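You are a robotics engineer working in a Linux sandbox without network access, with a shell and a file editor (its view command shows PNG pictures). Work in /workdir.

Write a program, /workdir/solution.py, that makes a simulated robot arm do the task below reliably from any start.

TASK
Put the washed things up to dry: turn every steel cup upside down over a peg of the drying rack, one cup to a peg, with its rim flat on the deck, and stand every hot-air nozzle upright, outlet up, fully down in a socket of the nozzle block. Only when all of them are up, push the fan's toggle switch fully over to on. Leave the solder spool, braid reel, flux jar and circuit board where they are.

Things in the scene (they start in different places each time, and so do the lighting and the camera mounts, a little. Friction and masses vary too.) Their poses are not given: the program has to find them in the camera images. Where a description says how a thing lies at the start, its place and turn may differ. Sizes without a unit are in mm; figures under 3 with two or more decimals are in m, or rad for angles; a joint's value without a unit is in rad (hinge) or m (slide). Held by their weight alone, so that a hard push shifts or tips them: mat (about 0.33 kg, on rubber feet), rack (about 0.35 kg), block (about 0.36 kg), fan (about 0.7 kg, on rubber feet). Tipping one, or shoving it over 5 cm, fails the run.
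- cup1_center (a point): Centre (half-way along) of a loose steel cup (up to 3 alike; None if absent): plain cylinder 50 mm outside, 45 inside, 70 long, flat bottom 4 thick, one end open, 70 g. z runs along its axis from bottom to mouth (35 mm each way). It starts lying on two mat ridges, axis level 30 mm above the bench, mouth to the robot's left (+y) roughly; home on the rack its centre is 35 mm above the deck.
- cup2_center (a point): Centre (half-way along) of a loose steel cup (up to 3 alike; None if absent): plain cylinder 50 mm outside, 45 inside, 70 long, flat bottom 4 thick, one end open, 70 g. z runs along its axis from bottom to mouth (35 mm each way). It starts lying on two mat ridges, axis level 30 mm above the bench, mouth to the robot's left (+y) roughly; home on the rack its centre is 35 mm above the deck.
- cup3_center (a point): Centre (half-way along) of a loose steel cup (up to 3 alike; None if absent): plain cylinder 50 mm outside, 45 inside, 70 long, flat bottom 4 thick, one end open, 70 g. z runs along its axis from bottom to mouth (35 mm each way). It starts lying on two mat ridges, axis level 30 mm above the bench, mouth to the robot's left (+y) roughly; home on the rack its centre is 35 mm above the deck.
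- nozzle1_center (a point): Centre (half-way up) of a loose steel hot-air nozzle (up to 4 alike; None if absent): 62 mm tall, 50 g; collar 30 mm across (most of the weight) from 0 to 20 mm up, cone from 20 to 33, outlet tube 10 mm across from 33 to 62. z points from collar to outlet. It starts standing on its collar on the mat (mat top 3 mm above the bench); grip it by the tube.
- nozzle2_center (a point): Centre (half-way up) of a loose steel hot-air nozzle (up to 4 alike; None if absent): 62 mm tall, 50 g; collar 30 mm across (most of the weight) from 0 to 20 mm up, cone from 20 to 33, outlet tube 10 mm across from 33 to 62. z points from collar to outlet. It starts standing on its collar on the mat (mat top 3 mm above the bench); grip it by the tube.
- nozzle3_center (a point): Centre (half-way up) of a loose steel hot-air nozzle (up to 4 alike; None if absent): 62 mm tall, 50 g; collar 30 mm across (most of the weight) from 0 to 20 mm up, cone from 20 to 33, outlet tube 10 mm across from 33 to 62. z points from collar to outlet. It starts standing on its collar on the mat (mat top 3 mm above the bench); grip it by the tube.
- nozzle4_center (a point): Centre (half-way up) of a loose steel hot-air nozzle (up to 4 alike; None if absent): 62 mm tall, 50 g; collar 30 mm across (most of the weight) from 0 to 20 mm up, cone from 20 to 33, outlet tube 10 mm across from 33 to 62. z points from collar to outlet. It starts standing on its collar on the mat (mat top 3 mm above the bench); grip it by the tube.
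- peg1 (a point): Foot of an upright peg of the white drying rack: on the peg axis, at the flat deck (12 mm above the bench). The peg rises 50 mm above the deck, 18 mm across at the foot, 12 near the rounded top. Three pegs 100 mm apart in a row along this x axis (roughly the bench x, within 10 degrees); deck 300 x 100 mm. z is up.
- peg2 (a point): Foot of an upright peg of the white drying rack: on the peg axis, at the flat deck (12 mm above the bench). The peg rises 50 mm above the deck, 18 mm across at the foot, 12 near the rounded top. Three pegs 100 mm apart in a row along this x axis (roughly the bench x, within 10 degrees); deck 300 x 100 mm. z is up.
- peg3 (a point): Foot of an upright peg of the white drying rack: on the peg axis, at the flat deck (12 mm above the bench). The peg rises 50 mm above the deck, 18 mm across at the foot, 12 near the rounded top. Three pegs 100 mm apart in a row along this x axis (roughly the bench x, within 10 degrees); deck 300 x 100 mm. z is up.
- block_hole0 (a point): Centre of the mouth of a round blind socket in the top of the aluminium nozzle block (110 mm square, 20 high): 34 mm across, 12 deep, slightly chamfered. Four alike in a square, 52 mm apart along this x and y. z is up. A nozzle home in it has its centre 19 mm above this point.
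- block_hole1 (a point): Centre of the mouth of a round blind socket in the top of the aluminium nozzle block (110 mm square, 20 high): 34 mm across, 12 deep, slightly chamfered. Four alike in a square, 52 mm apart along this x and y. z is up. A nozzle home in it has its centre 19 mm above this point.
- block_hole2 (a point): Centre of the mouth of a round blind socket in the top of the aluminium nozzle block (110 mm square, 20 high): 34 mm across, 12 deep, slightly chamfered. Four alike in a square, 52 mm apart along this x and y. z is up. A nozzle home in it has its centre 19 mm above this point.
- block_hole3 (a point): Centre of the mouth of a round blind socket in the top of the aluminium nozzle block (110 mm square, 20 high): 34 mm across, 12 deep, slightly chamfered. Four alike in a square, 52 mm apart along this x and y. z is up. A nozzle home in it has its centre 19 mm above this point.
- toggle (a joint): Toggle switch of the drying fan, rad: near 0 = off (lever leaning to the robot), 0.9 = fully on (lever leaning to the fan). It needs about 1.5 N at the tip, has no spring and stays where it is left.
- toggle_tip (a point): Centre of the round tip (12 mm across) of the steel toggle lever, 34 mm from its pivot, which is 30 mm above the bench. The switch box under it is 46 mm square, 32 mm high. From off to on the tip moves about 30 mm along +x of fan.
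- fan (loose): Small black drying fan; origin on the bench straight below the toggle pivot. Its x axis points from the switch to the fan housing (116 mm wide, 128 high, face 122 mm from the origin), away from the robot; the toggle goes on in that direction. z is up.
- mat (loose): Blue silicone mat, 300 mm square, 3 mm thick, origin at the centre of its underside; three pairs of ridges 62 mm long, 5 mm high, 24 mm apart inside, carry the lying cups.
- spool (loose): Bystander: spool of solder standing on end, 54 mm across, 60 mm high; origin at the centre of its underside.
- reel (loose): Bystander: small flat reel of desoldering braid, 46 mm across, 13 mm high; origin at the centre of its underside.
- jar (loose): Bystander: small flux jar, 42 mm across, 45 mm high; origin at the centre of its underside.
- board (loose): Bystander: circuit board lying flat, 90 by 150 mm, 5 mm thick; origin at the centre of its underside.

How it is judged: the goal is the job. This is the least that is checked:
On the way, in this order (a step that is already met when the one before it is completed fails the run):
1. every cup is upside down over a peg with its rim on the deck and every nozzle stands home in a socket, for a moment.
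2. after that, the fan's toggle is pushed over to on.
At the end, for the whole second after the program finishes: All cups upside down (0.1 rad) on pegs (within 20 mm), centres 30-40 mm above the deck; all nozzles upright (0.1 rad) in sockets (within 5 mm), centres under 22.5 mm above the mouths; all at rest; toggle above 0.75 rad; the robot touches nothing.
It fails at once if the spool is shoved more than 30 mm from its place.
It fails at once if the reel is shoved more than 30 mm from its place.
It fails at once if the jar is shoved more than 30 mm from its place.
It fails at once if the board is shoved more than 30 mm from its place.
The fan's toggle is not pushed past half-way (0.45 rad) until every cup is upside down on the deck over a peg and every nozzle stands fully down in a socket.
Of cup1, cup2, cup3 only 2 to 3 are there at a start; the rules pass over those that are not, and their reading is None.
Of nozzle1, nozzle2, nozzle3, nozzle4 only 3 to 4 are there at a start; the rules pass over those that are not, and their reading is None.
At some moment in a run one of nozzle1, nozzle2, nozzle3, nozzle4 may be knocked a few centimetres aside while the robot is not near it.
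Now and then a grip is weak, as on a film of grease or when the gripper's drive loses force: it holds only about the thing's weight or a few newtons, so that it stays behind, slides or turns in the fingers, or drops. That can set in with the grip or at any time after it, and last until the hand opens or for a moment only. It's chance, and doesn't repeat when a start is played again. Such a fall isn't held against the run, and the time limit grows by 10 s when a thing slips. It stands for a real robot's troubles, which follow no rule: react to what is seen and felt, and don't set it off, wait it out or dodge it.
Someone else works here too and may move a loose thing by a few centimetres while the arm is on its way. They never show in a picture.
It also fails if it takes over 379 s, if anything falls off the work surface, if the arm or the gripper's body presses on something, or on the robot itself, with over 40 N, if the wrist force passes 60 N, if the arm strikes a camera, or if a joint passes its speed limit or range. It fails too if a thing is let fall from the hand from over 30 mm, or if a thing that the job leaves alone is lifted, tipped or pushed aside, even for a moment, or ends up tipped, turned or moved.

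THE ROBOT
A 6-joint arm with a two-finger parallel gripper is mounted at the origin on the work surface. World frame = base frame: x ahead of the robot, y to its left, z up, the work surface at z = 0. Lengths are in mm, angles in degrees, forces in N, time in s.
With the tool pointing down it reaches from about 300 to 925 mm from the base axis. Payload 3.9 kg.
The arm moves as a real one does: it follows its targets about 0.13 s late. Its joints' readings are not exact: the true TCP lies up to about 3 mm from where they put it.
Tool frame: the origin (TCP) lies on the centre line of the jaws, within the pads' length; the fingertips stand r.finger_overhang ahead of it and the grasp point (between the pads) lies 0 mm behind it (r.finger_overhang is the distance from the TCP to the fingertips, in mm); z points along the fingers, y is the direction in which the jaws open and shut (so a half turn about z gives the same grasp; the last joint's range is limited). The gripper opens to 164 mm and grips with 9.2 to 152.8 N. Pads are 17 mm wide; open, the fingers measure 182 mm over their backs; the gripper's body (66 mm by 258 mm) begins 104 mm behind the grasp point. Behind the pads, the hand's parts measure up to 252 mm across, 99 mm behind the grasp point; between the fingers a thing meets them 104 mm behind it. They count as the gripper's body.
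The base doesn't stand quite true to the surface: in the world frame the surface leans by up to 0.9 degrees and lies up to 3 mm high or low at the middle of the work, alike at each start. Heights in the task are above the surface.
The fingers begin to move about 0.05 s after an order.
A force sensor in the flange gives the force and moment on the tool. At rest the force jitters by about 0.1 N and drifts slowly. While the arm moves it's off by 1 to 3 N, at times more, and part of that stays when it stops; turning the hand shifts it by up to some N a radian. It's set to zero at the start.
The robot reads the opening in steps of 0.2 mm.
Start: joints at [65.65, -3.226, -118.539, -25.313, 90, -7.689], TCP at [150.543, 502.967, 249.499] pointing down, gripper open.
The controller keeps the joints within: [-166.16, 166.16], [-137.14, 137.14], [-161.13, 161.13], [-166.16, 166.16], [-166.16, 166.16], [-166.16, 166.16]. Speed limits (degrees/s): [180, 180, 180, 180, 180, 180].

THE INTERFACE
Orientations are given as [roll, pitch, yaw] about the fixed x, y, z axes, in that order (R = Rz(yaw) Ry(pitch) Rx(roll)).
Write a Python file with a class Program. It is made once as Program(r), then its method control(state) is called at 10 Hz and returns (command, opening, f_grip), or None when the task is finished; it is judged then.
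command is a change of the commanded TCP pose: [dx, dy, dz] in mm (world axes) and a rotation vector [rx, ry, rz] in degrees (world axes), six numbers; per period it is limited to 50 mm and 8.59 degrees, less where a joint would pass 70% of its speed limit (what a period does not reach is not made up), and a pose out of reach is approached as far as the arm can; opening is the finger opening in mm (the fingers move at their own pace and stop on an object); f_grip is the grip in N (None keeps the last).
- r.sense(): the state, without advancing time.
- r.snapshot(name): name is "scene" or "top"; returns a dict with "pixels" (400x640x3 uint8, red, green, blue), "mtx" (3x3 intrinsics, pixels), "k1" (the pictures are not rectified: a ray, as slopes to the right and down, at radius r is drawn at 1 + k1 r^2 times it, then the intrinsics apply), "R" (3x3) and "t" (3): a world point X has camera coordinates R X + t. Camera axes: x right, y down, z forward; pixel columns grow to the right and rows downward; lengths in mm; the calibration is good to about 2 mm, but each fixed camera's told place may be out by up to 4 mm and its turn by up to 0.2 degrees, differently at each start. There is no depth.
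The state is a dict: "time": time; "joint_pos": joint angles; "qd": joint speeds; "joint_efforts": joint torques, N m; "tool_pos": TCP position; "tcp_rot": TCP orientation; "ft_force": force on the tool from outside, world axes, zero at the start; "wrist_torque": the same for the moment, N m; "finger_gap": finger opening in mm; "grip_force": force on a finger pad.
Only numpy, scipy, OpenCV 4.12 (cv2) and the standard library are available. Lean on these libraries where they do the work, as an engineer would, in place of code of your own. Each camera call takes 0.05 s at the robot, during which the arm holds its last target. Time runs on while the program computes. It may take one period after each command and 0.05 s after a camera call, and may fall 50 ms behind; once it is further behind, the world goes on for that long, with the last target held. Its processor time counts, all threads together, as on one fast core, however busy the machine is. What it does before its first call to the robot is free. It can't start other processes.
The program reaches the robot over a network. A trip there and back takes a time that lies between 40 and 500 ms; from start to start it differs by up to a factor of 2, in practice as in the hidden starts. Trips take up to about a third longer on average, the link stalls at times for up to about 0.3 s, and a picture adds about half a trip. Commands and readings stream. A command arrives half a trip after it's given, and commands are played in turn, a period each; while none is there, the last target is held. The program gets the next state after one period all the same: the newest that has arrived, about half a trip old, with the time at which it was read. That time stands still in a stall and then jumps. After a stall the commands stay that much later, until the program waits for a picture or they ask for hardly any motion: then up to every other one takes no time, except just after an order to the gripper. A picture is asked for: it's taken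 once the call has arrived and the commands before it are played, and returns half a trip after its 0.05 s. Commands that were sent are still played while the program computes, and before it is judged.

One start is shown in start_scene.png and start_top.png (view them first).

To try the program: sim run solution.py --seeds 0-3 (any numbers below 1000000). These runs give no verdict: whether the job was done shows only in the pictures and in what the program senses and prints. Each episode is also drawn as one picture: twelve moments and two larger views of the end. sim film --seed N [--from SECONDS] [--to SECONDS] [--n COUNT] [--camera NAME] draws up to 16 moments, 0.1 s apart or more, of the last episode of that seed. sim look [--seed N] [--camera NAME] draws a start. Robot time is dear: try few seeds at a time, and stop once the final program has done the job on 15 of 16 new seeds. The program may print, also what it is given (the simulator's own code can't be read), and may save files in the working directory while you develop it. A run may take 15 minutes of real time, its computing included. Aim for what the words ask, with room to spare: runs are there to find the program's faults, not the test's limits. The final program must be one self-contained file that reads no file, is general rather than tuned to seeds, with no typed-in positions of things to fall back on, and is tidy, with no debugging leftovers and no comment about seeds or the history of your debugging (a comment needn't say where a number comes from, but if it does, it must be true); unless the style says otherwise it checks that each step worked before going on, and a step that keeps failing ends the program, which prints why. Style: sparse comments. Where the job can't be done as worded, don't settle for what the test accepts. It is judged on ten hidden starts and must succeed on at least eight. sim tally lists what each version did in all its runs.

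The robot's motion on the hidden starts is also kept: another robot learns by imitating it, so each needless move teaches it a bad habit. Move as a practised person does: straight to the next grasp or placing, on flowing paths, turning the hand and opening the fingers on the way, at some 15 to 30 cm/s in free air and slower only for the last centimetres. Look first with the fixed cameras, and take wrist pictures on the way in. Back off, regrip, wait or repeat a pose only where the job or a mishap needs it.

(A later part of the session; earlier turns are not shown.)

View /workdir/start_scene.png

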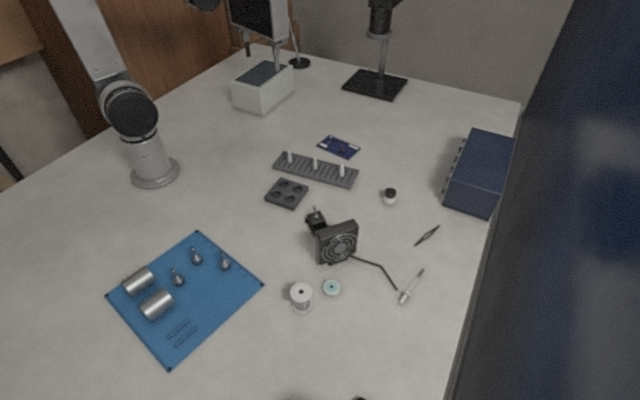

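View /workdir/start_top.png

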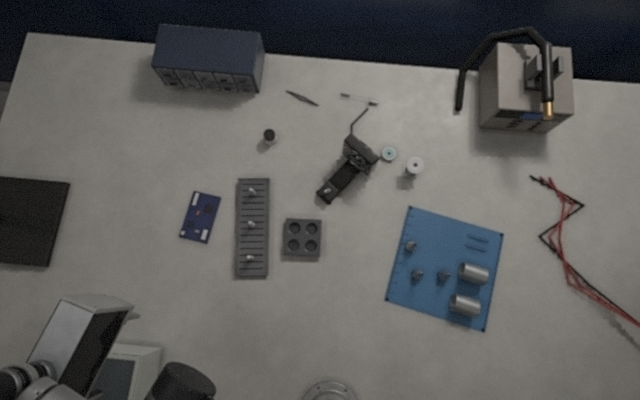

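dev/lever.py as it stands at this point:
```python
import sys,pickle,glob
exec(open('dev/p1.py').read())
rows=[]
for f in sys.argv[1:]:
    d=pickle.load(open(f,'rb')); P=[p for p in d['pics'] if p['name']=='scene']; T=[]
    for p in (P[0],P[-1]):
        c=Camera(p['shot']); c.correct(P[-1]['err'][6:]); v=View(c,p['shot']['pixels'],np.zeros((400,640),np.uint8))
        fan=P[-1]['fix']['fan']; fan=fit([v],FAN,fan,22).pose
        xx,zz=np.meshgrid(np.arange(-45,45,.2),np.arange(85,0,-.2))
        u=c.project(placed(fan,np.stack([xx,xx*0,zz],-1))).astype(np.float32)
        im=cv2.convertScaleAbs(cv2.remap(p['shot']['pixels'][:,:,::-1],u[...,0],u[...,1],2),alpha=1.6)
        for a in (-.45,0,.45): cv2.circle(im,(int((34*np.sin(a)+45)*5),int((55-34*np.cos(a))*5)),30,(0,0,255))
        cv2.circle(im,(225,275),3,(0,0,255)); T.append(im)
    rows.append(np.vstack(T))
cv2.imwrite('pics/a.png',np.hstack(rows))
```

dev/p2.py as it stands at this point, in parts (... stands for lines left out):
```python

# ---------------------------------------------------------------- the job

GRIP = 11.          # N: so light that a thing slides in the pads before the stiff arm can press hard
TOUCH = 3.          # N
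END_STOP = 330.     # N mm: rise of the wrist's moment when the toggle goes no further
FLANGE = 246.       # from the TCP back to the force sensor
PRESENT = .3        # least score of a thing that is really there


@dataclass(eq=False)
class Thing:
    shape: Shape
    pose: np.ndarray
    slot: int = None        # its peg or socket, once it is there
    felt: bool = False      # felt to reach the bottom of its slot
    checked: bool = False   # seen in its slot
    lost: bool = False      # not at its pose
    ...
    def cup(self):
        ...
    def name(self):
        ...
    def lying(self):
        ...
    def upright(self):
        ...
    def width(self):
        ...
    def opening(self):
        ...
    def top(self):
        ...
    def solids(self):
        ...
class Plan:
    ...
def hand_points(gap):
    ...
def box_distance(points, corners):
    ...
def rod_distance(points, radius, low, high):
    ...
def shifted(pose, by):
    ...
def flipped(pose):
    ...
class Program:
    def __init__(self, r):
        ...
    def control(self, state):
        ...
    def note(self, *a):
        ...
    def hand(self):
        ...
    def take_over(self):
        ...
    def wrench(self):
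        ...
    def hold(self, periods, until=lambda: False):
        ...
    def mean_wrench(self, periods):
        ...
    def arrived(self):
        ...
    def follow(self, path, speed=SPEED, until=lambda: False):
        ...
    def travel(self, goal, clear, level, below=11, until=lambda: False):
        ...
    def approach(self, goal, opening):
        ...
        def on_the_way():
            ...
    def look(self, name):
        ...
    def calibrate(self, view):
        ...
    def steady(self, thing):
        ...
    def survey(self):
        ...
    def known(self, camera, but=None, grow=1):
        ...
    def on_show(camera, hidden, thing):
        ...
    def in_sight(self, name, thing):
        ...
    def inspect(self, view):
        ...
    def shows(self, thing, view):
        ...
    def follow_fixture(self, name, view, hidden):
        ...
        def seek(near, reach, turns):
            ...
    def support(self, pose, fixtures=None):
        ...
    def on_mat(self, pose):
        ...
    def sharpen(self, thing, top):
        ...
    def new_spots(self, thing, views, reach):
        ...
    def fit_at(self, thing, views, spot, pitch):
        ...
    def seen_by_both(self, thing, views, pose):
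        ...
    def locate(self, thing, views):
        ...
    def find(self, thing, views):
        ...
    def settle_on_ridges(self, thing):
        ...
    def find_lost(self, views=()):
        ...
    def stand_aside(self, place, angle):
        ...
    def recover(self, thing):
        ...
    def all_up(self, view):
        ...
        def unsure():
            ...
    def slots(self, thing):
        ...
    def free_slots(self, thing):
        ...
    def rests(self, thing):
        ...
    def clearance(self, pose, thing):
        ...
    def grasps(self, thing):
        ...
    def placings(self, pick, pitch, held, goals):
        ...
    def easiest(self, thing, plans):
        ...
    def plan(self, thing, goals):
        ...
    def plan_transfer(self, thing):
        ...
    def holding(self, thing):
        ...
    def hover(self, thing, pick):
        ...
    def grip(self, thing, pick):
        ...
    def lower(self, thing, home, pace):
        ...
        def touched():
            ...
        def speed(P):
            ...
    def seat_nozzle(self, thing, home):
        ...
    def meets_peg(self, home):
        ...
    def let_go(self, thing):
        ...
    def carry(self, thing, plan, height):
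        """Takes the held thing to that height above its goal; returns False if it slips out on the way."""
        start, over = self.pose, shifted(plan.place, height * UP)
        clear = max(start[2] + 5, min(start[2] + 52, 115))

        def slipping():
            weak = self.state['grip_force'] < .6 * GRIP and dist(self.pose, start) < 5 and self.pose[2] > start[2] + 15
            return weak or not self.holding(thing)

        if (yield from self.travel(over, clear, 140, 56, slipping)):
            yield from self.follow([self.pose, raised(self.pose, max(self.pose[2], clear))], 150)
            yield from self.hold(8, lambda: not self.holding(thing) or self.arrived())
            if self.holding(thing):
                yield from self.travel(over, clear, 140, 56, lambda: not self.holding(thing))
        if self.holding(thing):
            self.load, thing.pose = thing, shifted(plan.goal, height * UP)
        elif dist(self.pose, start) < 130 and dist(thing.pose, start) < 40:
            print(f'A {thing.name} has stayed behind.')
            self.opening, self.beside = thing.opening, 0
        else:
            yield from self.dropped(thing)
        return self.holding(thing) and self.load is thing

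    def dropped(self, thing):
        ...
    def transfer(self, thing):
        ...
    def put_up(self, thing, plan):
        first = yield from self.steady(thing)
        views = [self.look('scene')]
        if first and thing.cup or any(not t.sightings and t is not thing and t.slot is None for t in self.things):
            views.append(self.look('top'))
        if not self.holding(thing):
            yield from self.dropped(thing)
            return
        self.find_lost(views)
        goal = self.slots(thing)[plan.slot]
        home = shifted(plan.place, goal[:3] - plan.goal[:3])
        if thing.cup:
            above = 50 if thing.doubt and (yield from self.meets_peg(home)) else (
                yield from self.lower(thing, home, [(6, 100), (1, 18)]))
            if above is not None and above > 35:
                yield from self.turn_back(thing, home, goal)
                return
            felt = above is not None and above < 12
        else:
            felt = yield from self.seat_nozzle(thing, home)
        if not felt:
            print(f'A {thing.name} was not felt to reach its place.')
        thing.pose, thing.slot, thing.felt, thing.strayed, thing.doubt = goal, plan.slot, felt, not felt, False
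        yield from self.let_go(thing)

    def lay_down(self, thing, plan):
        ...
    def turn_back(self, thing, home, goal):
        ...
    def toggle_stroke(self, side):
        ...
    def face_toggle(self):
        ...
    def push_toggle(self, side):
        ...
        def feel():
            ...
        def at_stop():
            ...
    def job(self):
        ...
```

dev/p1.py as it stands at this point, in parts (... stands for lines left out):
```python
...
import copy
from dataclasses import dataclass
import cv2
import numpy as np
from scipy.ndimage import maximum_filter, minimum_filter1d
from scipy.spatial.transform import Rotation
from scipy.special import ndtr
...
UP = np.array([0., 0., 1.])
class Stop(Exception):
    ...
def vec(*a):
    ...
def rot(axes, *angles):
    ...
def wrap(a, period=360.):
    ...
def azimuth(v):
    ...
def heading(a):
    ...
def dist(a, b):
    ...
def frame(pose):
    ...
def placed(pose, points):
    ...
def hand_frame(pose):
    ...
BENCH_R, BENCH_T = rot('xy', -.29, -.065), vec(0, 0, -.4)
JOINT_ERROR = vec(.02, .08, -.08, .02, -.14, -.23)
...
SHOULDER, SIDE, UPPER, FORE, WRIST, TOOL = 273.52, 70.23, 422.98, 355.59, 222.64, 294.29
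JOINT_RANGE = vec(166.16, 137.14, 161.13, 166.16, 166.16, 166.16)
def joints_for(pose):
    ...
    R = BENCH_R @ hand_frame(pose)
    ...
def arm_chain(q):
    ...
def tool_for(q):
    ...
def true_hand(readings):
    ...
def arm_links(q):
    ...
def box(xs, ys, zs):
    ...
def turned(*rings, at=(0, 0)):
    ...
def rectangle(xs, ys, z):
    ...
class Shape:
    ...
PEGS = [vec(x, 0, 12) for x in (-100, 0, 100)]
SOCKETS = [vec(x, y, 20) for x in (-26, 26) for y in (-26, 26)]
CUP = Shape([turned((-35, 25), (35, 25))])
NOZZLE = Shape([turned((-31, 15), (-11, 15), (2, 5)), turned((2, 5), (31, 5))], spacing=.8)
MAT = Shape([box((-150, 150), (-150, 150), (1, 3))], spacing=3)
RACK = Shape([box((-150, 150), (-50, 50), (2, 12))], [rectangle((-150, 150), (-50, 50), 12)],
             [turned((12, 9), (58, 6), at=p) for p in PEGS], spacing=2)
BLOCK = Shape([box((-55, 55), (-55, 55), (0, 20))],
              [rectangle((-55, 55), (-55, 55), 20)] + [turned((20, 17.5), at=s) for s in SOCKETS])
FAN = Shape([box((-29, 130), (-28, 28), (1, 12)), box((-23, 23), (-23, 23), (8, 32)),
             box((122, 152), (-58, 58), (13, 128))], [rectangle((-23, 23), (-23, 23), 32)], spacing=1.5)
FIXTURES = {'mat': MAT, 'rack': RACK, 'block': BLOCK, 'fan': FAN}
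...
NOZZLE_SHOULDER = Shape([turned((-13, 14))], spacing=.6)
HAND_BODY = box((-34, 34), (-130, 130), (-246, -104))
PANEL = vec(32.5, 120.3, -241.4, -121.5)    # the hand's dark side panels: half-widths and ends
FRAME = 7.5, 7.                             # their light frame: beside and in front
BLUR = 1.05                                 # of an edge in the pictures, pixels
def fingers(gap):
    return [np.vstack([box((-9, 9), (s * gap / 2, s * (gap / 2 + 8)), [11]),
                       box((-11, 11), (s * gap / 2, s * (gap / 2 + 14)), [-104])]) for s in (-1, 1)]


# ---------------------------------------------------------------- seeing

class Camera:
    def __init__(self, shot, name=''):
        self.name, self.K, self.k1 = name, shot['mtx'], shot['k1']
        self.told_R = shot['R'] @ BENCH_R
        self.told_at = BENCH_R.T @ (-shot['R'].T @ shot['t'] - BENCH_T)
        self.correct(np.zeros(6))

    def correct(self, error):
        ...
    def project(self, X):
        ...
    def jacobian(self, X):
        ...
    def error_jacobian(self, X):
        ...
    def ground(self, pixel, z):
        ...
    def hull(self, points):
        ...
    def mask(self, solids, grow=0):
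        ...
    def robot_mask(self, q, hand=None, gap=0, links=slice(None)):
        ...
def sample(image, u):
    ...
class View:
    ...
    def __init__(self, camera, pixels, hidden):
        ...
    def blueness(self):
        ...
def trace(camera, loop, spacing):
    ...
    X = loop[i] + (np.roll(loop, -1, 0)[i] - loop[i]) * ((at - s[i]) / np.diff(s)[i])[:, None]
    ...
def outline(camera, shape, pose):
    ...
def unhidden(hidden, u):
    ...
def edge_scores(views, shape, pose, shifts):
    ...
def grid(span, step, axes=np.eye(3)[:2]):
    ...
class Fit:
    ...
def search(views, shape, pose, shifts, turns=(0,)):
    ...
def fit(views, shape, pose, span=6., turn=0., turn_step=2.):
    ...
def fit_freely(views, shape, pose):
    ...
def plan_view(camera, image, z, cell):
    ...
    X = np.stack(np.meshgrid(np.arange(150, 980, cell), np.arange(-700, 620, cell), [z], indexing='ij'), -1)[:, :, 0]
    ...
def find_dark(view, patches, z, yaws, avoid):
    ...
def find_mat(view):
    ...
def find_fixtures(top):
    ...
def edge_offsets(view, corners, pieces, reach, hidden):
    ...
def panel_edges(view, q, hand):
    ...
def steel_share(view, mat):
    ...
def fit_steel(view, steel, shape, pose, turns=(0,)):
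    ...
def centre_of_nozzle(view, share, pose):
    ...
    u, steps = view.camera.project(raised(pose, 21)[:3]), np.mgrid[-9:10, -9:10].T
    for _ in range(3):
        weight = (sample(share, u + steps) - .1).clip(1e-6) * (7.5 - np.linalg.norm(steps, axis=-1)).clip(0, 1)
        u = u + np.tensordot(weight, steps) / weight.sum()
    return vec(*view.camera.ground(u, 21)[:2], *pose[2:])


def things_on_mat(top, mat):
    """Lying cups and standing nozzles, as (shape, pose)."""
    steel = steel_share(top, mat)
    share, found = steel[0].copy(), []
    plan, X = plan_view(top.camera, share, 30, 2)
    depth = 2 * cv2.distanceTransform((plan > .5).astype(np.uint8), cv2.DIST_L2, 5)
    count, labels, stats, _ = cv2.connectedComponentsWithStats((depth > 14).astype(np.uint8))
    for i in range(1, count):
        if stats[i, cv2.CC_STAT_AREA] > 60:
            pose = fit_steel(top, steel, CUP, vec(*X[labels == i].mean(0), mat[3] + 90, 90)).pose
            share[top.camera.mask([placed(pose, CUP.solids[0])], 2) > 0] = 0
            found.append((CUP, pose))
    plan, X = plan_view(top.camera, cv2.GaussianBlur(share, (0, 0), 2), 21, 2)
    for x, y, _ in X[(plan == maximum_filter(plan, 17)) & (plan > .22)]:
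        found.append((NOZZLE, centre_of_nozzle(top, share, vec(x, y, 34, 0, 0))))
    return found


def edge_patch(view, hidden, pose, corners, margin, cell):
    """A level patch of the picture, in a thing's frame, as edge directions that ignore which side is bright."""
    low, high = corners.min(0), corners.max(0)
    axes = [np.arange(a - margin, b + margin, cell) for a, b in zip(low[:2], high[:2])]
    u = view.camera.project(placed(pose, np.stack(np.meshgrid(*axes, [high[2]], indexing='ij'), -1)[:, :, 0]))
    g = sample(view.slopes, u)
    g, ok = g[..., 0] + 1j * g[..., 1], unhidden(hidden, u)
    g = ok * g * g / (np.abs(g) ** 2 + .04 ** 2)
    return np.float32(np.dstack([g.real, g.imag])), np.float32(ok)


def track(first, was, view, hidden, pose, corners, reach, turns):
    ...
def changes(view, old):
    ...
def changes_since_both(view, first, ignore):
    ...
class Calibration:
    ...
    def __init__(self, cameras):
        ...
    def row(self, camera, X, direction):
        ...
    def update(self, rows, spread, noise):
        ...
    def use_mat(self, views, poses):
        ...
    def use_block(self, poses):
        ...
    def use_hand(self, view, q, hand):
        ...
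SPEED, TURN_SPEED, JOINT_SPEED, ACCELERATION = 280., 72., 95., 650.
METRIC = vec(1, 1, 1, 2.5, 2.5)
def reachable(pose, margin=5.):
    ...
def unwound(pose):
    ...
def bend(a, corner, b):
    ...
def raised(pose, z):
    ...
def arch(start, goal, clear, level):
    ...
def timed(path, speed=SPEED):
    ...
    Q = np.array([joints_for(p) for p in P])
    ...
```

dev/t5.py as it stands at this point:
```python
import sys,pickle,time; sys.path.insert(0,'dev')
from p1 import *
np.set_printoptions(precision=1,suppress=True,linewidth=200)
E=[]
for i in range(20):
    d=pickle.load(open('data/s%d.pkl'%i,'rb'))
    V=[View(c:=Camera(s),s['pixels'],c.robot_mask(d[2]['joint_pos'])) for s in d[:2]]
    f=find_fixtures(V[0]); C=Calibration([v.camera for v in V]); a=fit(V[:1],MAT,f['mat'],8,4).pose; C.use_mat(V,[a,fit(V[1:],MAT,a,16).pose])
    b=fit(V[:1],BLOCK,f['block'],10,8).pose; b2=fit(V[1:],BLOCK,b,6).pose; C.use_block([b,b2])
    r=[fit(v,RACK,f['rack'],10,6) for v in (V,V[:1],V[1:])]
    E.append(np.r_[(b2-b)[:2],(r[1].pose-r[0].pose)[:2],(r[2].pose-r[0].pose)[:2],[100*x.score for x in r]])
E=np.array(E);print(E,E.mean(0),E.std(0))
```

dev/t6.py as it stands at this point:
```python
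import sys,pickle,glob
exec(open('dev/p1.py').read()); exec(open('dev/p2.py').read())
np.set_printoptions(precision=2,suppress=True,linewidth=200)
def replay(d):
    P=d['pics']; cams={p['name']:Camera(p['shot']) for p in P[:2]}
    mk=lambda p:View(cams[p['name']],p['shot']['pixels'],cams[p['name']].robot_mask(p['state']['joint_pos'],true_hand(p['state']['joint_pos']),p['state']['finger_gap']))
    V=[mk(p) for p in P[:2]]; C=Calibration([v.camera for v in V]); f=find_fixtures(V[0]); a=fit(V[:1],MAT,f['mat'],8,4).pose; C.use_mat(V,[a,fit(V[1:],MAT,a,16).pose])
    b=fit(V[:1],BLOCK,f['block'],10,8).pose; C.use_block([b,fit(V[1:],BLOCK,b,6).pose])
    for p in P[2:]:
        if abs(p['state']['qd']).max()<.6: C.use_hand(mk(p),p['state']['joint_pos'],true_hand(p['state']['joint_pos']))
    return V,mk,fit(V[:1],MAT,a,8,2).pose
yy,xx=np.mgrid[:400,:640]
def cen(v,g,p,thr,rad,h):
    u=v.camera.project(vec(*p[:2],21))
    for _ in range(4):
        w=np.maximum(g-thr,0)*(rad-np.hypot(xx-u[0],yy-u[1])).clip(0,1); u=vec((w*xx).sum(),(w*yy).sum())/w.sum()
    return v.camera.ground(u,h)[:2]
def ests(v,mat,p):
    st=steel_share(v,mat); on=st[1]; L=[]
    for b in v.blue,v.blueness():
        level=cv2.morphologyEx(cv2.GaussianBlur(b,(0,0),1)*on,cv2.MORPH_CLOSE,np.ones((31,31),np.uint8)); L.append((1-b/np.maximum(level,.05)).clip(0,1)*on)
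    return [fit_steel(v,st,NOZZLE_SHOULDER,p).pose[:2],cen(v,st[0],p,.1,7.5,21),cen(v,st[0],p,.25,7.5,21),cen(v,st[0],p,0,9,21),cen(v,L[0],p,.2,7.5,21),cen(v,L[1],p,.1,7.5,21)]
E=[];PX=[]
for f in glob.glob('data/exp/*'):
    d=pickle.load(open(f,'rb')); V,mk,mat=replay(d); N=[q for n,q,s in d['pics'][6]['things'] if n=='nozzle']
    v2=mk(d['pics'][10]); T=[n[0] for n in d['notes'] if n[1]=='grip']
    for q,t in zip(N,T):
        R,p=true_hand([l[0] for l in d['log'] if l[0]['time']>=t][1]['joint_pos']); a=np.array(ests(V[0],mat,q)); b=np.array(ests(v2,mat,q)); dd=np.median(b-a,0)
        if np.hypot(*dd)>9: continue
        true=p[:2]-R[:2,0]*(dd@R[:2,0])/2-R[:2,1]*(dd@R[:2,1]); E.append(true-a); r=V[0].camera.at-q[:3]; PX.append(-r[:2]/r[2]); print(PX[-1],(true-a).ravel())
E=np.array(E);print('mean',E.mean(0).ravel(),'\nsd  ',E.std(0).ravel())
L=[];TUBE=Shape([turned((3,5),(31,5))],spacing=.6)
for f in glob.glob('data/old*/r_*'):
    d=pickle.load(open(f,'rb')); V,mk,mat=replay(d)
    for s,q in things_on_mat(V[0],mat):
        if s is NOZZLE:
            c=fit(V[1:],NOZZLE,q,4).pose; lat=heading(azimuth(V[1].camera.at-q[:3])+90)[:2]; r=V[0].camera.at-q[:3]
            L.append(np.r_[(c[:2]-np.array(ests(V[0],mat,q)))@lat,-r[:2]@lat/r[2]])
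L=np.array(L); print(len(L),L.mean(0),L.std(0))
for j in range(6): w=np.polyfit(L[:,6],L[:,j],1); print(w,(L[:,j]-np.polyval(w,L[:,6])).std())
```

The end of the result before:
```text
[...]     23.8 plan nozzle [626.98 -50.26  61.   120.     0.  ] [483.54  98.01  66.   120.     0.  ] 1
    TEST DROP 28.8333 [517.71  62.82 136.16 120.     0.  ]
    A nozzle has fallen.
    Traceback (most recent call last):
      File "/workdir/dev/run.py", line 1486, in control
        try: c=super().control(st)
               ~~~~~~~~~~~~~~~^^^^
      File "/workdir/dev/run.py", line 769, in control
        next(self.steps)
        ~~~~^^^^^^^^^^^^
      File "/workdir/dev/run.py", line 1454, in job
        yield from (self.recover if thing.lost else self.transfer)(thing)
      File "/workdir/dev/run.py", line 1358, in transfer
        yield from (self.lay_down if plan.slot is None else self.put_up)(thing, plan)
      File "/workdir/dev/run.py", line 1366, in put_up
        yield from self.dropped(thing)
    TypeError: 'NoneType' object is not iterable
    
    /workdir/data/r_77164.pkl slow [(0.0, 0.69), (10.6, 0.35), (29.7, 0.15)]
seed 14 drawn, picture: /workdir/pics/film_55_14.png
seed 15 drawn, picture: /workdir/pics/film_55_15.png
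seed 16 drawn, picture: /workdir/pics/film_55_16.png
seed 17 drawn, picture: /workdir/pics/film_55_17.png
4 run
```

```bash
cd /workdir; sed -i 's/yield from self.dropped(thing)/self.dropped(thing)/' dev/p2.py; python3 - <<'E'
import pickle
exec(open('dev/p1.py').read())
d=pickle.load(open('data/d1/r_69531.pkl','rb')); T=[]
for i in 0,9,11,13,14,15:
    p=d['pics'][i]; c=Camera(p['shot']); c.correct(d['pics'][13]['err'].reshape(2,6)[int(p['name']=='scene')]); v=View(c,p['shot']['pixels'],np.zeros((400,640),np.uint8))
    s=steel_share(v,d['pics'][13]['fix']['mat'])[0]
    u0=c.project(vec(600,-230,20))-30; Z=5; M=np.array([[Z,0,-Z*u0[0]],[0,Z,-Z*u0[1]]])
    a=cv2.warpAffine(p['shot']['pixels'][:,:,::-1],M,(300,300),flags=2); b=cv2.cvtColor(np.uint8(255*cv2.warpAffine(s,M,(300,300))),8)
    for u in outline(c,NOZZLE,vec(629,-250,34,0,0))[0][::2]: cv2.circle(b,np.int32((u-u0)*Z+.5),1,(0,0,255))
    T.append(np.vstack([a,b]))
cv2.imwrite('pics/a.png',np.hstack(T))
E
```

View /workdir/pics/a.png

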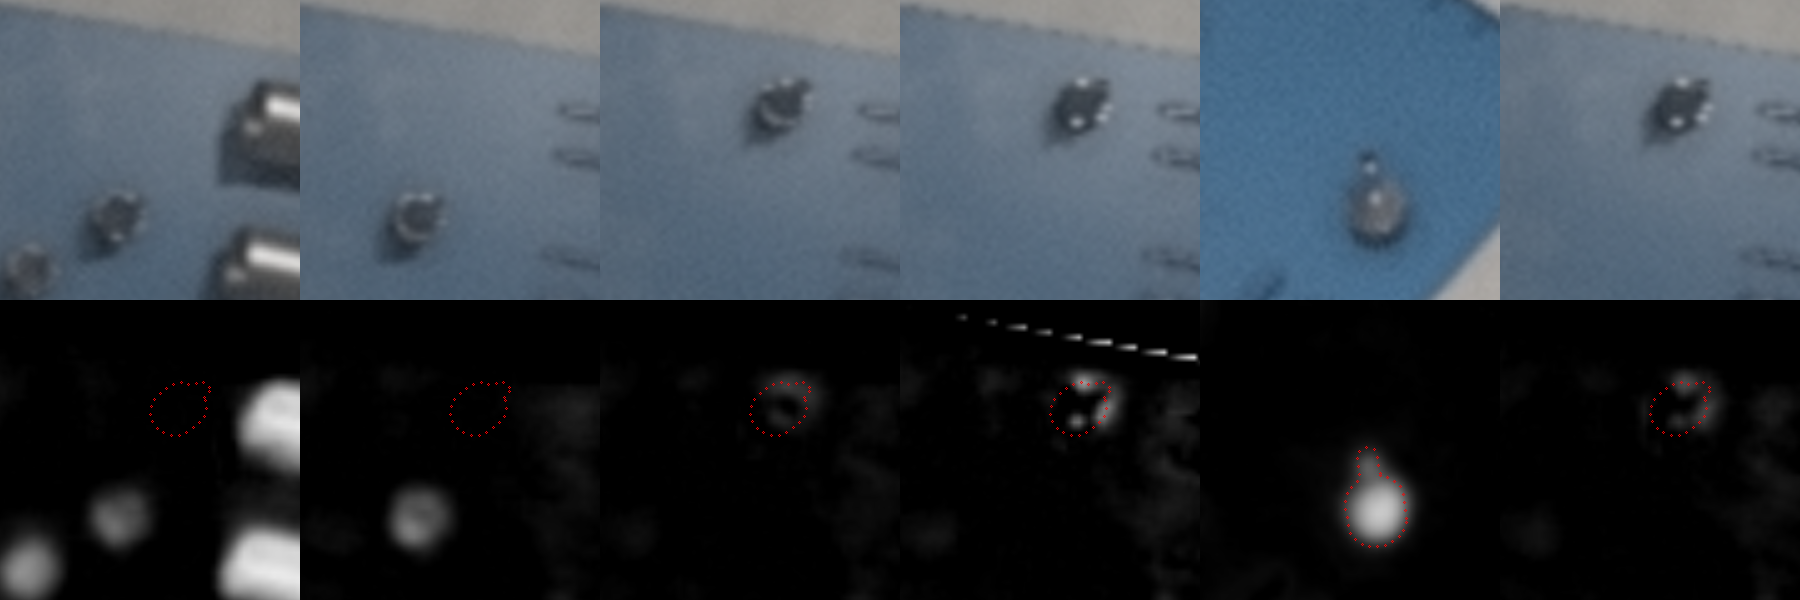

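```bash
cd /workdir; cat dev/grab.py; ls -la data/s1.pkl; python3 -c "
import pickle; d=pickle.load(open('data/s1.pkl','rb')); print(type(d), d.keys() if hasattr(d,'keys') else len(d))"; sim look --help | head -20
```

```text
import numpy as np, pickle, os
class Program:
    def __init__(s, r): s.r=r
    def control(s, st):
        out=(s.r.snapshot('top'),s.r.snapshot('scene'),st)
        f='/workdir/data/g_%d.pkl'%(abs(out[0]['t'][0])*1000); print(f, s.r.sense()['time'])
        pickle.dump(out,open(f,'wb'))
-rw-r--r-- 1 agent agent 1537434 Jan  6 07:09 data/s1.pkl
<class 'tuple'> 3
usage: sim look [-h] [--seed SEED] [--camera CAMERA]

options:
  -h, --help       show this help message and exit
  --seed SEED
  --camera CAMERA
```

```bash
cd /workdir; sim run dev/grab.py --seeds 20-43 > /tmp/g.txt; python3 - <<'E'
import re,os
t=open('/tmp/g.txt').read()
for s,f in re.findall(r'seed (\d+): ran.*?(/workdir/data/g_\d+.pkl)',t,re.S): os.rename(f,'data/s%s.pkl'%s)
E
cat > /tmp/e.py <<'E'
exec(open('dev/ed.py').read())
cut(P1,"def things_on_mat(","def edge_patch(",'''def cups_on_mat(top, mat):
    plan, X = plan_view(top.camera, top.steel[0], 30, 2)
    depth = 2 * cv2.distanceTransform((plan > .5).astype(np.uint8), cv2.DIST_L2, 5)
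    count, labels, stats, _ = cv2.connectedComponentsWithStats((depth > 14).astype(np.uint8))
    return [fit_steel(top, top.steel, CUP, vec(*X[labels == i].mean(0), mat[3] + 90, 90)).pose
            for i in range(1, count) if stats[i, cv2.CC_STAT_AREA] > 60]


def nozzles_on_mat(views, cups):
    """Glare can wash the mat out in one picture, so each may suggest places; both then judge them."""
    steel, spots, found = [copy.copy(view) for view in views], [], []
    for view in steel:
        view.hidden = view.hidden | view.camera.mask([placed(cup, CUP.solids[0]) for cup in cups], 1)
        view.strange = (1.5 * view.steel[0]).clip(0, 1) * (1 - view.hidden)
        plan, X = plan_view(view.camera, cv2.GaussianBlur(view.strange, (0, 0), 2), 19, 2)
        spots += list(X[(plan == maximum_filter(plan, 17)) & (plan > .25)])
    fits = [fit(steel, NOZZLE, vec(x, y, 34, 0, 0), 8) for x, y, _ in spots]
    DBG.append(fits)
    for f in sorted(fits, key=lambda f: -f.score):
        if f.score > PRESENT and all(dist(f.pose, p) > 28 for p in found) and all(dist(f.pose, c) > 40 for c in cups):
            found.append(f.pose)
    return found


''')
sub(P2,"PRESENT = .3        # least score of a thing that is really there\n","")
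sub(P1,"class Camera:","PRESENT = .3    # least score of a thing that is really there\nDBG = []\n\n\nclass Camera:")
E
python3 /tmp/e.py; cat > dev/t9.py <<'E'
import sys,pickle,glob
exec(open('dev/p1.py').read()); exec(open('dev/p2.py').read())
np.set_printoptions(precision=2,suppress=True,linewidth=200)
T=[];D=[]
for k in range(44):
    a,b,st=pickle.load(open('data/s%d.pkl'%k,'rb')); V=[]
    for n,s in (('top',a),('scene',b)):
        c=Camera(s,n); V.append(View(c,s['pixels'],c.robot_mask(st['joint_pos'],true_hand(st['joint_pos']),164)))
    C=Calibration([v.camera for v in V]); f=find_fixtures(V[0]); m=fit(V[:1],MAT,f['mat'],8,4).pose; m=C.use_mat(V,[m,fit(V[1:],MAT,m,16).pose])
    bl=fit(V[:1],BLOCK,f['block'],10,8).pose; C.use_block([bl,fit(V[1:],BLOCK,bl,6).pose])
    F={n:fit(V,FIXTURES[n],f[n],10,6) for n in ('rack','block','fan')}
    for v in V: v.steel=steel_share(v,m)
    cups=cups_on_mat(V[0],m); N=nozzles_on_mat(V,cups); fits=DBG[-1]
    sc=[max(f.score for f in fits if dist(f.pose,n)<1e-6) for n in N]
    fl=[fit_steel(V[0],V[0].steel,NOZZLE_SHOULDER,n).score for n in N]
    dd=[centre_of_nozzle(V[0],V[0].steel[0],n)[:2]-n[:2] for n in N]; D+=[np.r_[d,x] for d,x in zip(dd,fl)]
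    print(k,len(cups),len(N),np.array(sc),'flux',np.array(fl),'rej',np.array([f.score for f in fits if all(dist(f.pose,n)>8 for n in N)]),'fix',np.array([x.score for x in F.values()]),'cupflux',np.array([fit_steel(V[0],V[0].steel,CUP,c).score for c in cups]))
    c=V[0].camera; Z=1.25; u0=c.project(vec(560,-40,0))-vec(160,110)/Z
    im=cv2.convertScaleAbs(cv2.warpAffine(a['pixels'][:,:,::-1],np.array([[Z,0,-Z*u0[0]],[0,Z,-Z*u0[1]]]),(320,220),flags=2),alpha=1.4)
    for s,q in [(CUP,q) for q in cups]+[(NOZZLE,q) for q in N]+[(FIXTURES[n],F[n].pose) for n in F]:
        for u in outline(c,s,q)[0][::2]: cv2.circle(im,np.int32((u-u0)*Z+.5),0,(0,0,255))
    cv2.putText(im,str(k),(5,20),0,.6,(0,255,255),2); T.append(im)
D=np.array(D)
for lo,hi in (0,.05),(.05,.07),(.07,.1),(.1,1): k=(D[:,2]>lo)&(D[:,2]<=hi); print(lo,k.sum(),D[k,:2].mean(0),D[k,:2].std(0))
T+=[im*0]*4
cv2.imwrite('pics/a.png',np.vstack([np.hstack(T[j:j+6]) for j in range(0,48,6)]))
E
python3 dev/t9.py
```

View /workdir/pics/a.png

```text
0 2 4 [0.49 0.48 0.48 0.48] flux [0.1  0.11 0.11 0.1 ] rej [] fix [0.56 0.57 0.61] cupflux [0.13 0.14]
1 3 3 [0.49 0.48 0.47] flux [0.1  0.12 0.1 ] rej [] fix [0.54 0.61 0.63] cupflux [0.14 0.14 0.15]
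2 2 3 [0.57 0.49 0.49] flux [0.12 0.12 0.14] rej [] fix [0.5  0.61 0.62] cupflux [0.14 0.15]
3 2 3 [0.53 0.51 0.51] flux [0.12 0.11 0.12] rej [] fix [0.48 0.57 0.63] cupflux [0.15 0.14]
4 2 3 [0.53 0.51 0.5 ] flux [0.12 0.1  0.14] rej [0.17] fix [0.57 0.58 0.6 ] cupflux [0.14 0.14]
5 2 4 [0.52 0.51 0.5  0.47] flux [0.13 0.12 0.13 0.1 ] rej [] fix [0.53 0.63 0.59] cupflux [0.14 0.13]
6 2 4 [0.54 0.52 0.47 0.42] flux [0.11 0.13 0.13 0.12] rej [] fix [0.56 0.61 0.61] cupflux [0.14 0.15]
7 2 4 [0.55 0.53 0.51 0.49] flux [0.11 0.12 0.12 0.07] rej [] fix [0.56 0.59 0.63] cupflux [0.15 0.14]
8 3 3 [0.57 0.56 0.44] flux [0.12 0.12 0.08] rej [0.28] fix [0.55 0.57 0.62] cupflux [0.13 0.13 0.14]
9 2 3 [0.52 0.49 0.47] flux [0.11 0.13 0.1 ] rej [] fix [0.54 0.62 0.59] cupflux [0.13 0.14]
10 3 4 [0.5  0.46 0.41 0.39] flux [0.09 0.09 0.08 0.09] rej [] fix [0.49 0.58 0.6 ] cupflux [0.13 0.12 0.13]
11 2 3 [0.48 0.46 0.45] flux [0.09 0.09 0.09] rej [] fix [0.59 0.61 0.64] cupflux [0.14 0.14]
12 3 4 [0.59 0.59 0.54 0.5 ] flux [0.13 0.09 0.11 0.09] rej [] fix [0.54 0.57 0.62] cupflux [0.15 0.14 0.14]
13 2 3 [0.5  0.49 0.47] flux [0.1  0.12 0.11] rej [] fix [0.47 0.6  0.6 ] cupflux [0.14 0.13]
14 3 3 [0.58 0.54 0.51] flux [0.11 0.1  0.09] rej [] fix [0.56 0.53 0.6 ] cupflux [0.15 0.14 0.15]
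15 2 3 [0.56 0.53 0.47] flux [0.1  0.08 0.06] rej [] fix [0.57 0.53 0.63] cupflux [0.12 0.13]
16 2 4 [0.56 0.48 0.47 0.47] flux [0.09 0.1  0.08 0.08] rej [] fix [0.56 0.6  0.59] cupflux [0.11 0.12]
17 2 4 [0.51 0.49 0.49 0.48] flux [0.11 0.13 0.11 0.1 ] rej [] fix [0.56 0.64 0.6 ] cupflux [0.14 0.13]
18 2 4 [0.53 0.51 0.5  0.49] flux [0.12 0.12 0.09 0.1 ] rej [] fix [0.58 0.63 0.63] cupflux [0.13 0.14]
19 2 3 [0.54 0.53 0.48] flux [0.11 0.09 0.11] rej [] fix [0.59 0.58 0.63] cupflux [0.13 0.13]
20 2 4 [0.53 0.5  0.47 0.47] flux [0.11 0.08 0.09 0.11] rej [] fix [0.63 0.6  0.62] cupflux [0.11 0.11]
21 3 4 [0.58 0.54 0.52 0.48] flux [0.12 0.1  0.1  0.08] rej [] fix [0.54 0.58 0.61] cupflux [0.14 0.14 0.14]
22 3 3 [0.52 0.51 0.5 ] flux [0.11 0.1  0.11] rej [] fix [0.56 0.57 0.61] cupflux [0.14 0.13 0.14]
23 2 4 [0.51 0.49 0.46 0.43] flux [0.09 0.04 0.04 0.03] rej [] fix [0.56 0.57 0.61] cupflux [0.12 0.13]
24 2 3 [0.57 0.54 0.53] flux [0.13 0.11 0.09] rej [] fix [0.48 0.61 0.61] cupflux [0.13 0.15]
25 3 4 [0.59 0.53 0.5  0.49] flux [0.06 0.07 0.08 0.12] rej [0.2] fix [0.54 0.55 0.6 ] cupflux [0.13 0.12 0.12]
26 2 4 [0.52 0.5  0.46 0.45] flux [0.13 0.09 0.1  0.12] rej [0.14] fix [0.55 0.57 0.63] cupflux [0.13 0.14]
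27 2 3 [0.54 0.54 0.54] flux [0.1  0.1  0.09] rej [] fix [0.57 0.59 0.63] cupflux [0.14 0.13]
28 3 4 [0.55 0.55 0.53 0.51] flux [0.11 0.1  0.09 0.08] rej [] fix [0.56 0.55 0.61] cupflux [0.14 0.14 0.14]
29 2 3 [0.53 0.53 0.51] flux [0.11 0.1  0.1 ] rej [] fix [0.51 0.6  0.64] cupflux [0.14 0.13]
30 2 3 [0.57 0.57 0.52] flux [0.09 0.12 0.11] rej [] fix [0.56 0.56 0.6 ] cupflux [0.14 0.14]
31 3 4 [0.6  0.6  0.57 0.54] flux [0.13 0.13 0.13 0.12] rej [0.24] fix [0.56 0.59 0.6 ] cupflux [0.17 0.16 0.18]
32 2 4 [0.61 0.57 0.55 0.55] flux [0.14 0.13 0.12 0.13] rej [] fix [0.49 0.62 0.61] cupflux [0.16 0.16]
33 3 3 [0.53 0.5  0.48] flux [0.11 0.11 0.1 ] rej [] fix [0.54 0.59 0.62] cupflux [0.16 0.15 0.16]
34 3 3 [0.56 0.53 0.53] flux [0.1  0.08 0.04] rej [0.19] fix [0.55 0.51 0.54] cupflux [0.13 0.12 0.12]
35 2 4 [0.56 0.54 0.53 0.45] flux [0.11 0.12 0.11 0.07] rej [0.29] fix [0.54 0.58 0.61] cupflux [0.14 0.13]
36 3 4 [0.55 0.53 0.51 0.5 ] flux [0.1  0.11 0.08 0.08] rej [] fix [0.58 0.58 0.59] cupflux [0.13 0.13 0.13]
37 3 3 [0.49 0.47 0.46] flux [0.09 0.12 0.1 ] rej [0.3] fix [0.49 0.61 0.53] cupflux [0.13 0.13 0.13]
38 3 3 [0.57 0.56 0.52] flux [0.1  0.09 0.08] rej [] fix [0.58 0.55 0.6 ] cupflux [0.14 0.13 0.12]
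39 2 4 [0.52 0.51 0.48 0.47] flux [0.09 0.09 0.1  0.06] rej [] fix [0.59 0.54 0.61] cupflux [0.14 0.13]
40 2 4 [0.51 0.5  0.48 0.47] flux [0.11 0.1  0.13 0.09] rej [] fix [0.5  0.62 0.62] cupflux [0.13 0.14]
41 3 4 [0.59 0.56 0.55 0.55] flux [0.1  0.09 0.1  0.12] rej [0.15 0.17 0.22] fix [0.54 0.57 0.58] cupflux [0.12 0.11 0.12]
42 3 3 [0.58 0.53 0.5 ] flux [0.08 0.1  0.09] rej [0.19 0.22] fix [0.55 0.54 0.59] cupflux [0.12 0.12 0.12]
43 2 3 [0.51 0.5  0.49] flux [0.11 0.12 0.11] rej [0.22] fix [0.51 0.63 0.64] cupflux [0.14 0.13]
0 4 [ 5.42 -2.35] [2.72 4.47]
0.05 4 [2.99 0.28] [1.75 1.84]
0.07 57 [ 0.39 -0.05] [1.8  1.57]
0.1 89 [-0.17  1.06] [1.21 1.1 ]
```

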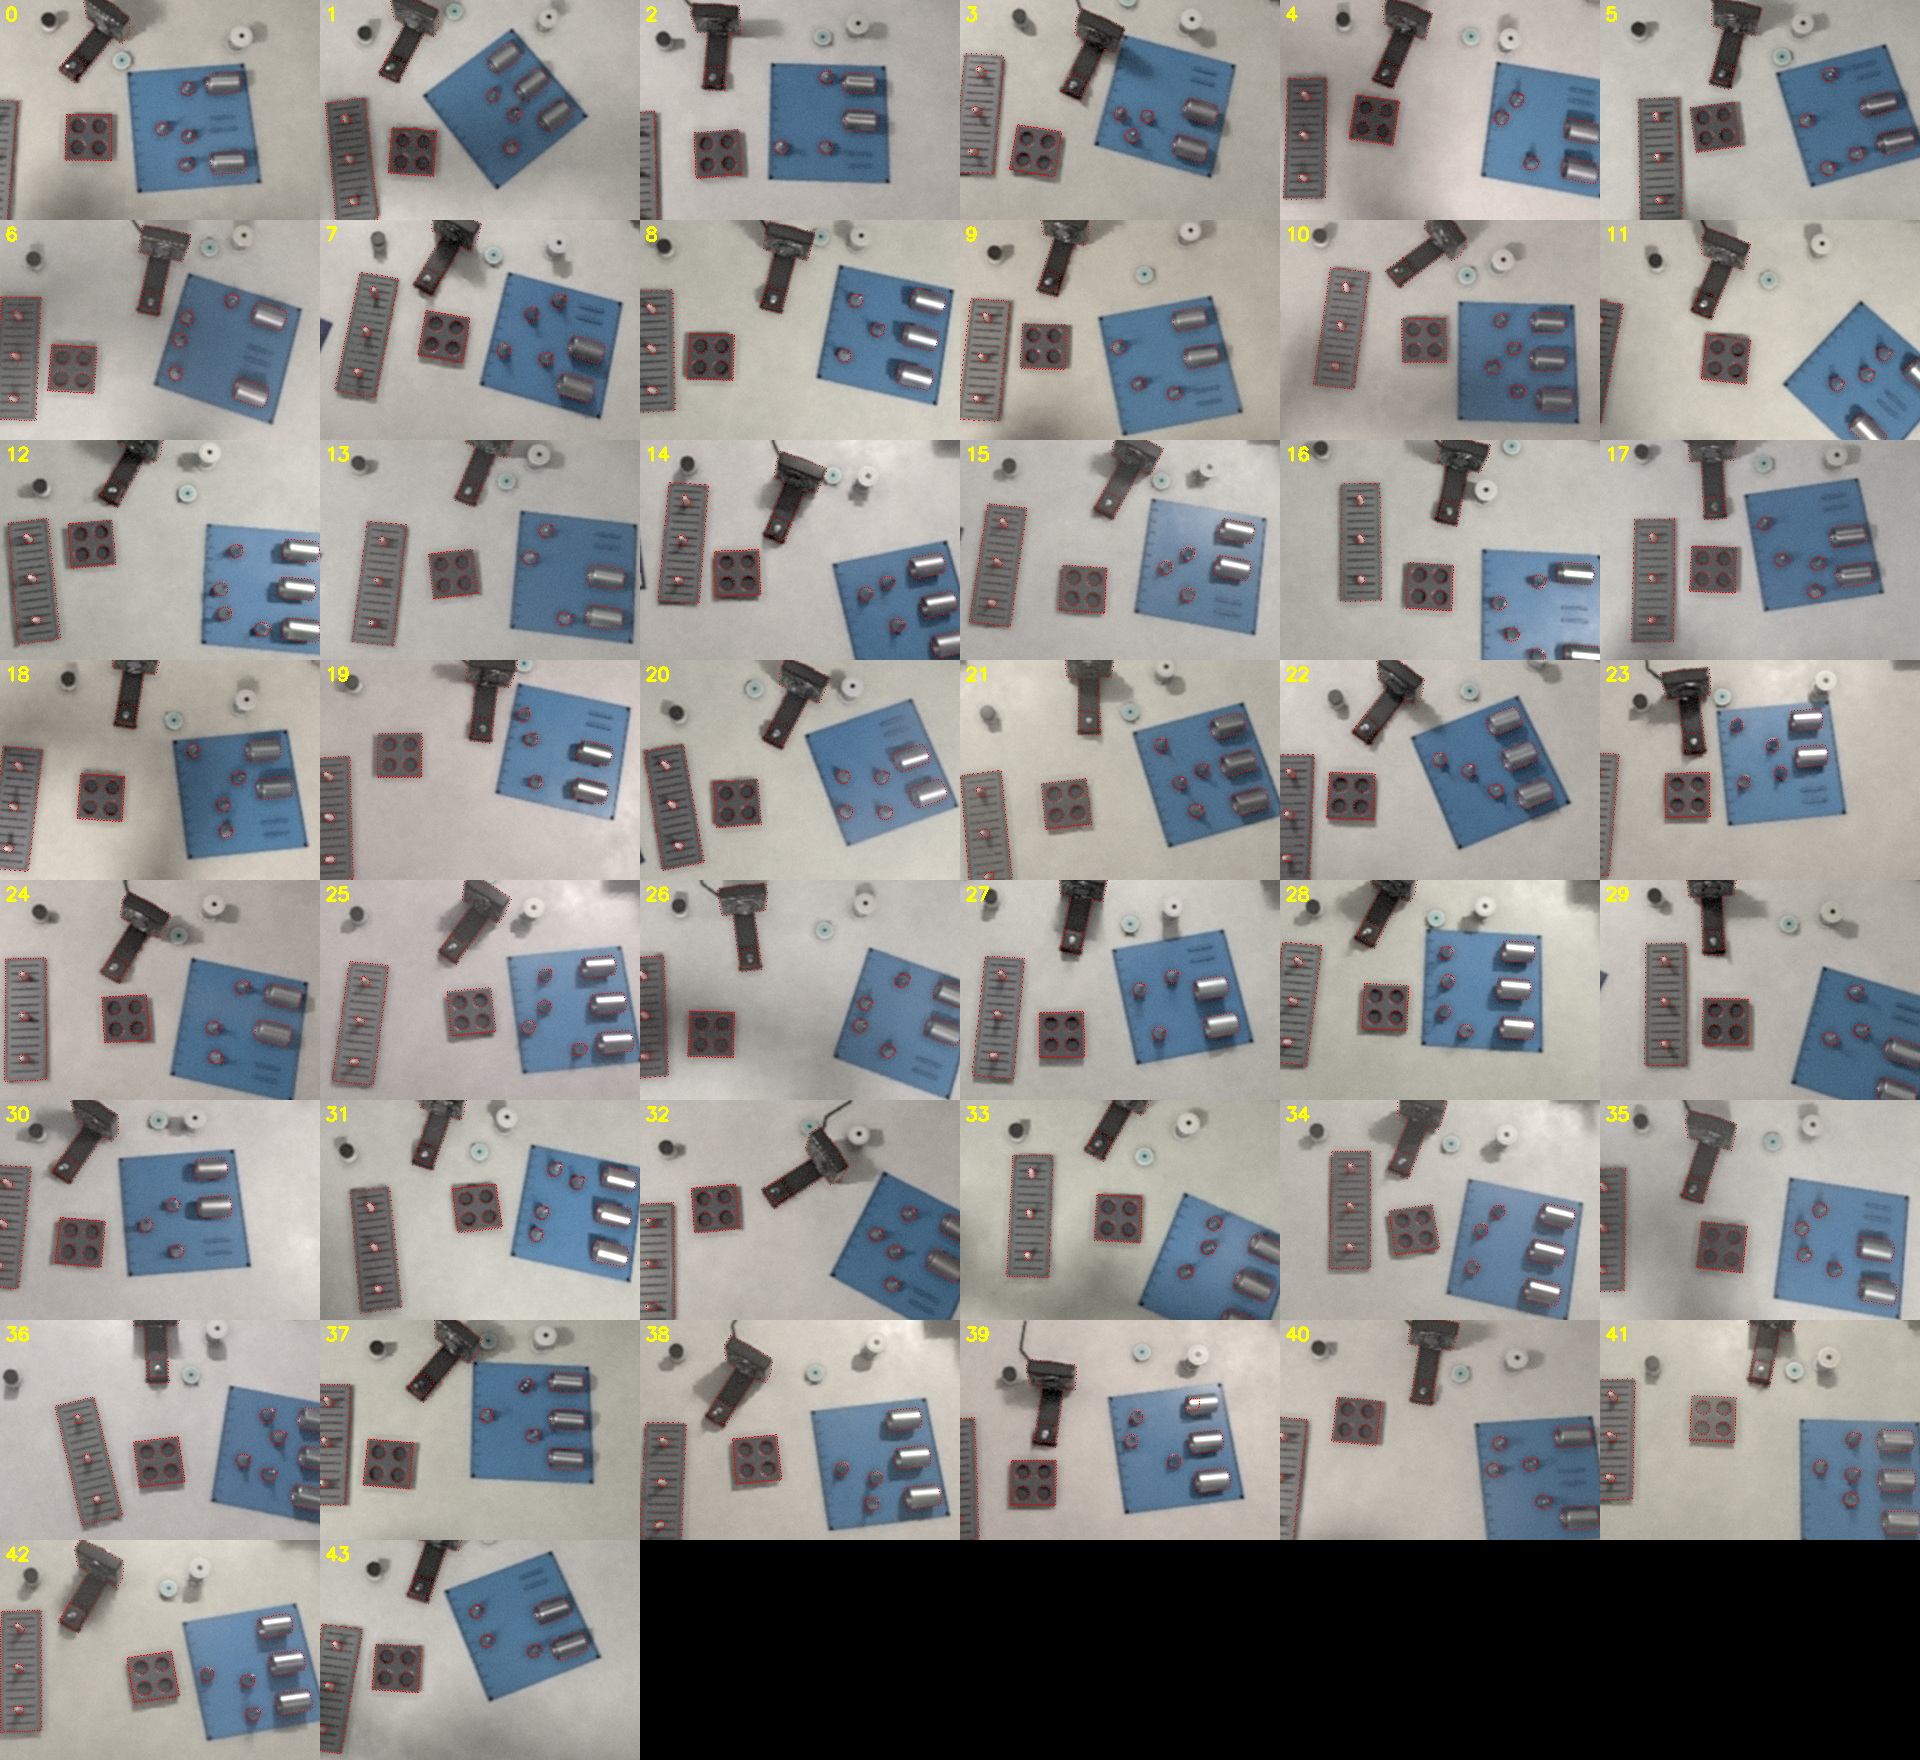

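```bash
cd /workdir; cat > dev/t10.py <<'E'
src=open('dev/t6.py').read().split("E=[];PX=[]")[0]; exec(src)
def edge(V,mat,things):
    for v in V: v.steel=steel_share(v,mat)
    return nozzles_on_mat(V,cups_on_mat(V[0],mat) if things else [])
for f in glob.glob('data/exp/*'):
    d=pickle.load(open(f,'rb')); V,mk,mat=replay(d); N=[q for n,q,s in d['pics'][6]['things'] if n=='nozzle']
    v2=mk(d['pics'][10]); T=[n[0] for n in d['notes'] if n[1]=='grip']; E=edge(V,mat,1)
    for q,t in zip(N,T):
        R,p=true_hand([l[0] for l in d['log'] if l[0]['time']>=t][1]['joint_pos']); a=np.array(ests(V[0],mat,q)); b=np.array(ests(v2,mat,q)); dd=np.median(b-a,0)
        if not np.hypot(*dd)<9: continue
        true=p[:2]-R[:2,0]*(dd@R[:2,0])/2-R[:2,1]*(dd@R[:2,1]); e=min(E,key=lambda e:dist(e,q)); print('exp',true-a[1],true-e[:2])
for f in sorted(glob.glob('data/b2/*')+glob.glob('data/d1/r_29788.pkl')):
    d=pickle.load(open(f,'rb')); V,mk,mat=replay(d); E=edge(V,mat,1); print(f); buf=[]; fresh=False
    for n in d['notes']:
        if n[1]=='plan' and n[2]=='nozzle': pick=n[3]; fresh=True; buf=[]
        if n[1]=='push' and np.ndim(n[2])==0: buf.append(np.r_[n[2],n[3]])
        if n[1]=='touch' and n[2]=='nozzle' and fresh:
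            fresh=False; b=np.array(buf); k=(b[:,0]>2)&(b[:,0]<12.5); F=vec(-b[k,5].mean(),b[k,4].mean())/3
            e=min(E,key=lambda e:dist(e,pick)); x=heading(pick[3])[:2]; x*=np.sign(x[0])
            if dist(e,pick)<8: print('  push along x_tool %5.0f  hit %s edge-centroid %.1f flux %.2f'%(F@x,bool(n[3]) and n[3]>6,(e-centre_of_nozzle(V[0],V[0].steel[0],e))[:2]@x,fit_steel(V[0],V[0].steel,NOZZLE_SHOULDER,e).score))
E
python3 dev/t10.py 2>&1 | grep -v "Warn\|w=np"
```

```text
exp [0.05 0.85] [0.14 0.6 ]
exp [-1.29 -1.86] [-0.66 -1.38]
exp [-3.09 -0.69] [-1.11  0.14]
exp [-1.15 -1.33] [-0.9   0.32]
exp [ 0.08 -0.53] [-0.79 -0.4 ]
exp [-0.42  0.39] [ 0.66 -0.21]
data/b2/r_111619.pkl
  push along x_tool    18  hit False edge-centroid -2.6 flux 0.09
  push along x_tool     1  hit False edge-centroid -1.6 flux 0.09
data/b2/r_46397.pkl
  push along x_tool     4  hit False edge-centroid 1.1 flux 0.09
  push along x_tool    -1  hit False edge-centroid 1.7 flux 0.08
  push along x_tool    -3  hit False edge-centroid 0.5 flux 0.09
data/b2/r_54526.pkl
  push along x_tool     2  hit False edge-centroid 0.3 flux 0.09
  push along x_tool    22  hit True edge-centroid 0.2 flux 0.09
data/b2/r_78189.pkl
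  push along x_tool    -1  hit False edge-centroid 0.7 flux 0.12
  push along x_tool     5  hit False edge-centroid 0.3 flux 0.10
  push along x_tool   -32  hit True edge-centroid -0.1 flux 0.11
data/d1/r_29788.pkl
  push along x_tool   -27  hit True edge-centroid 1.4 flux 0.09
  push along x_tool    10  hit True edge-centroid -4.5 flux 0.08
  push along x_tool     1  hit False edge-centroid -0.7 flux 0.08
```

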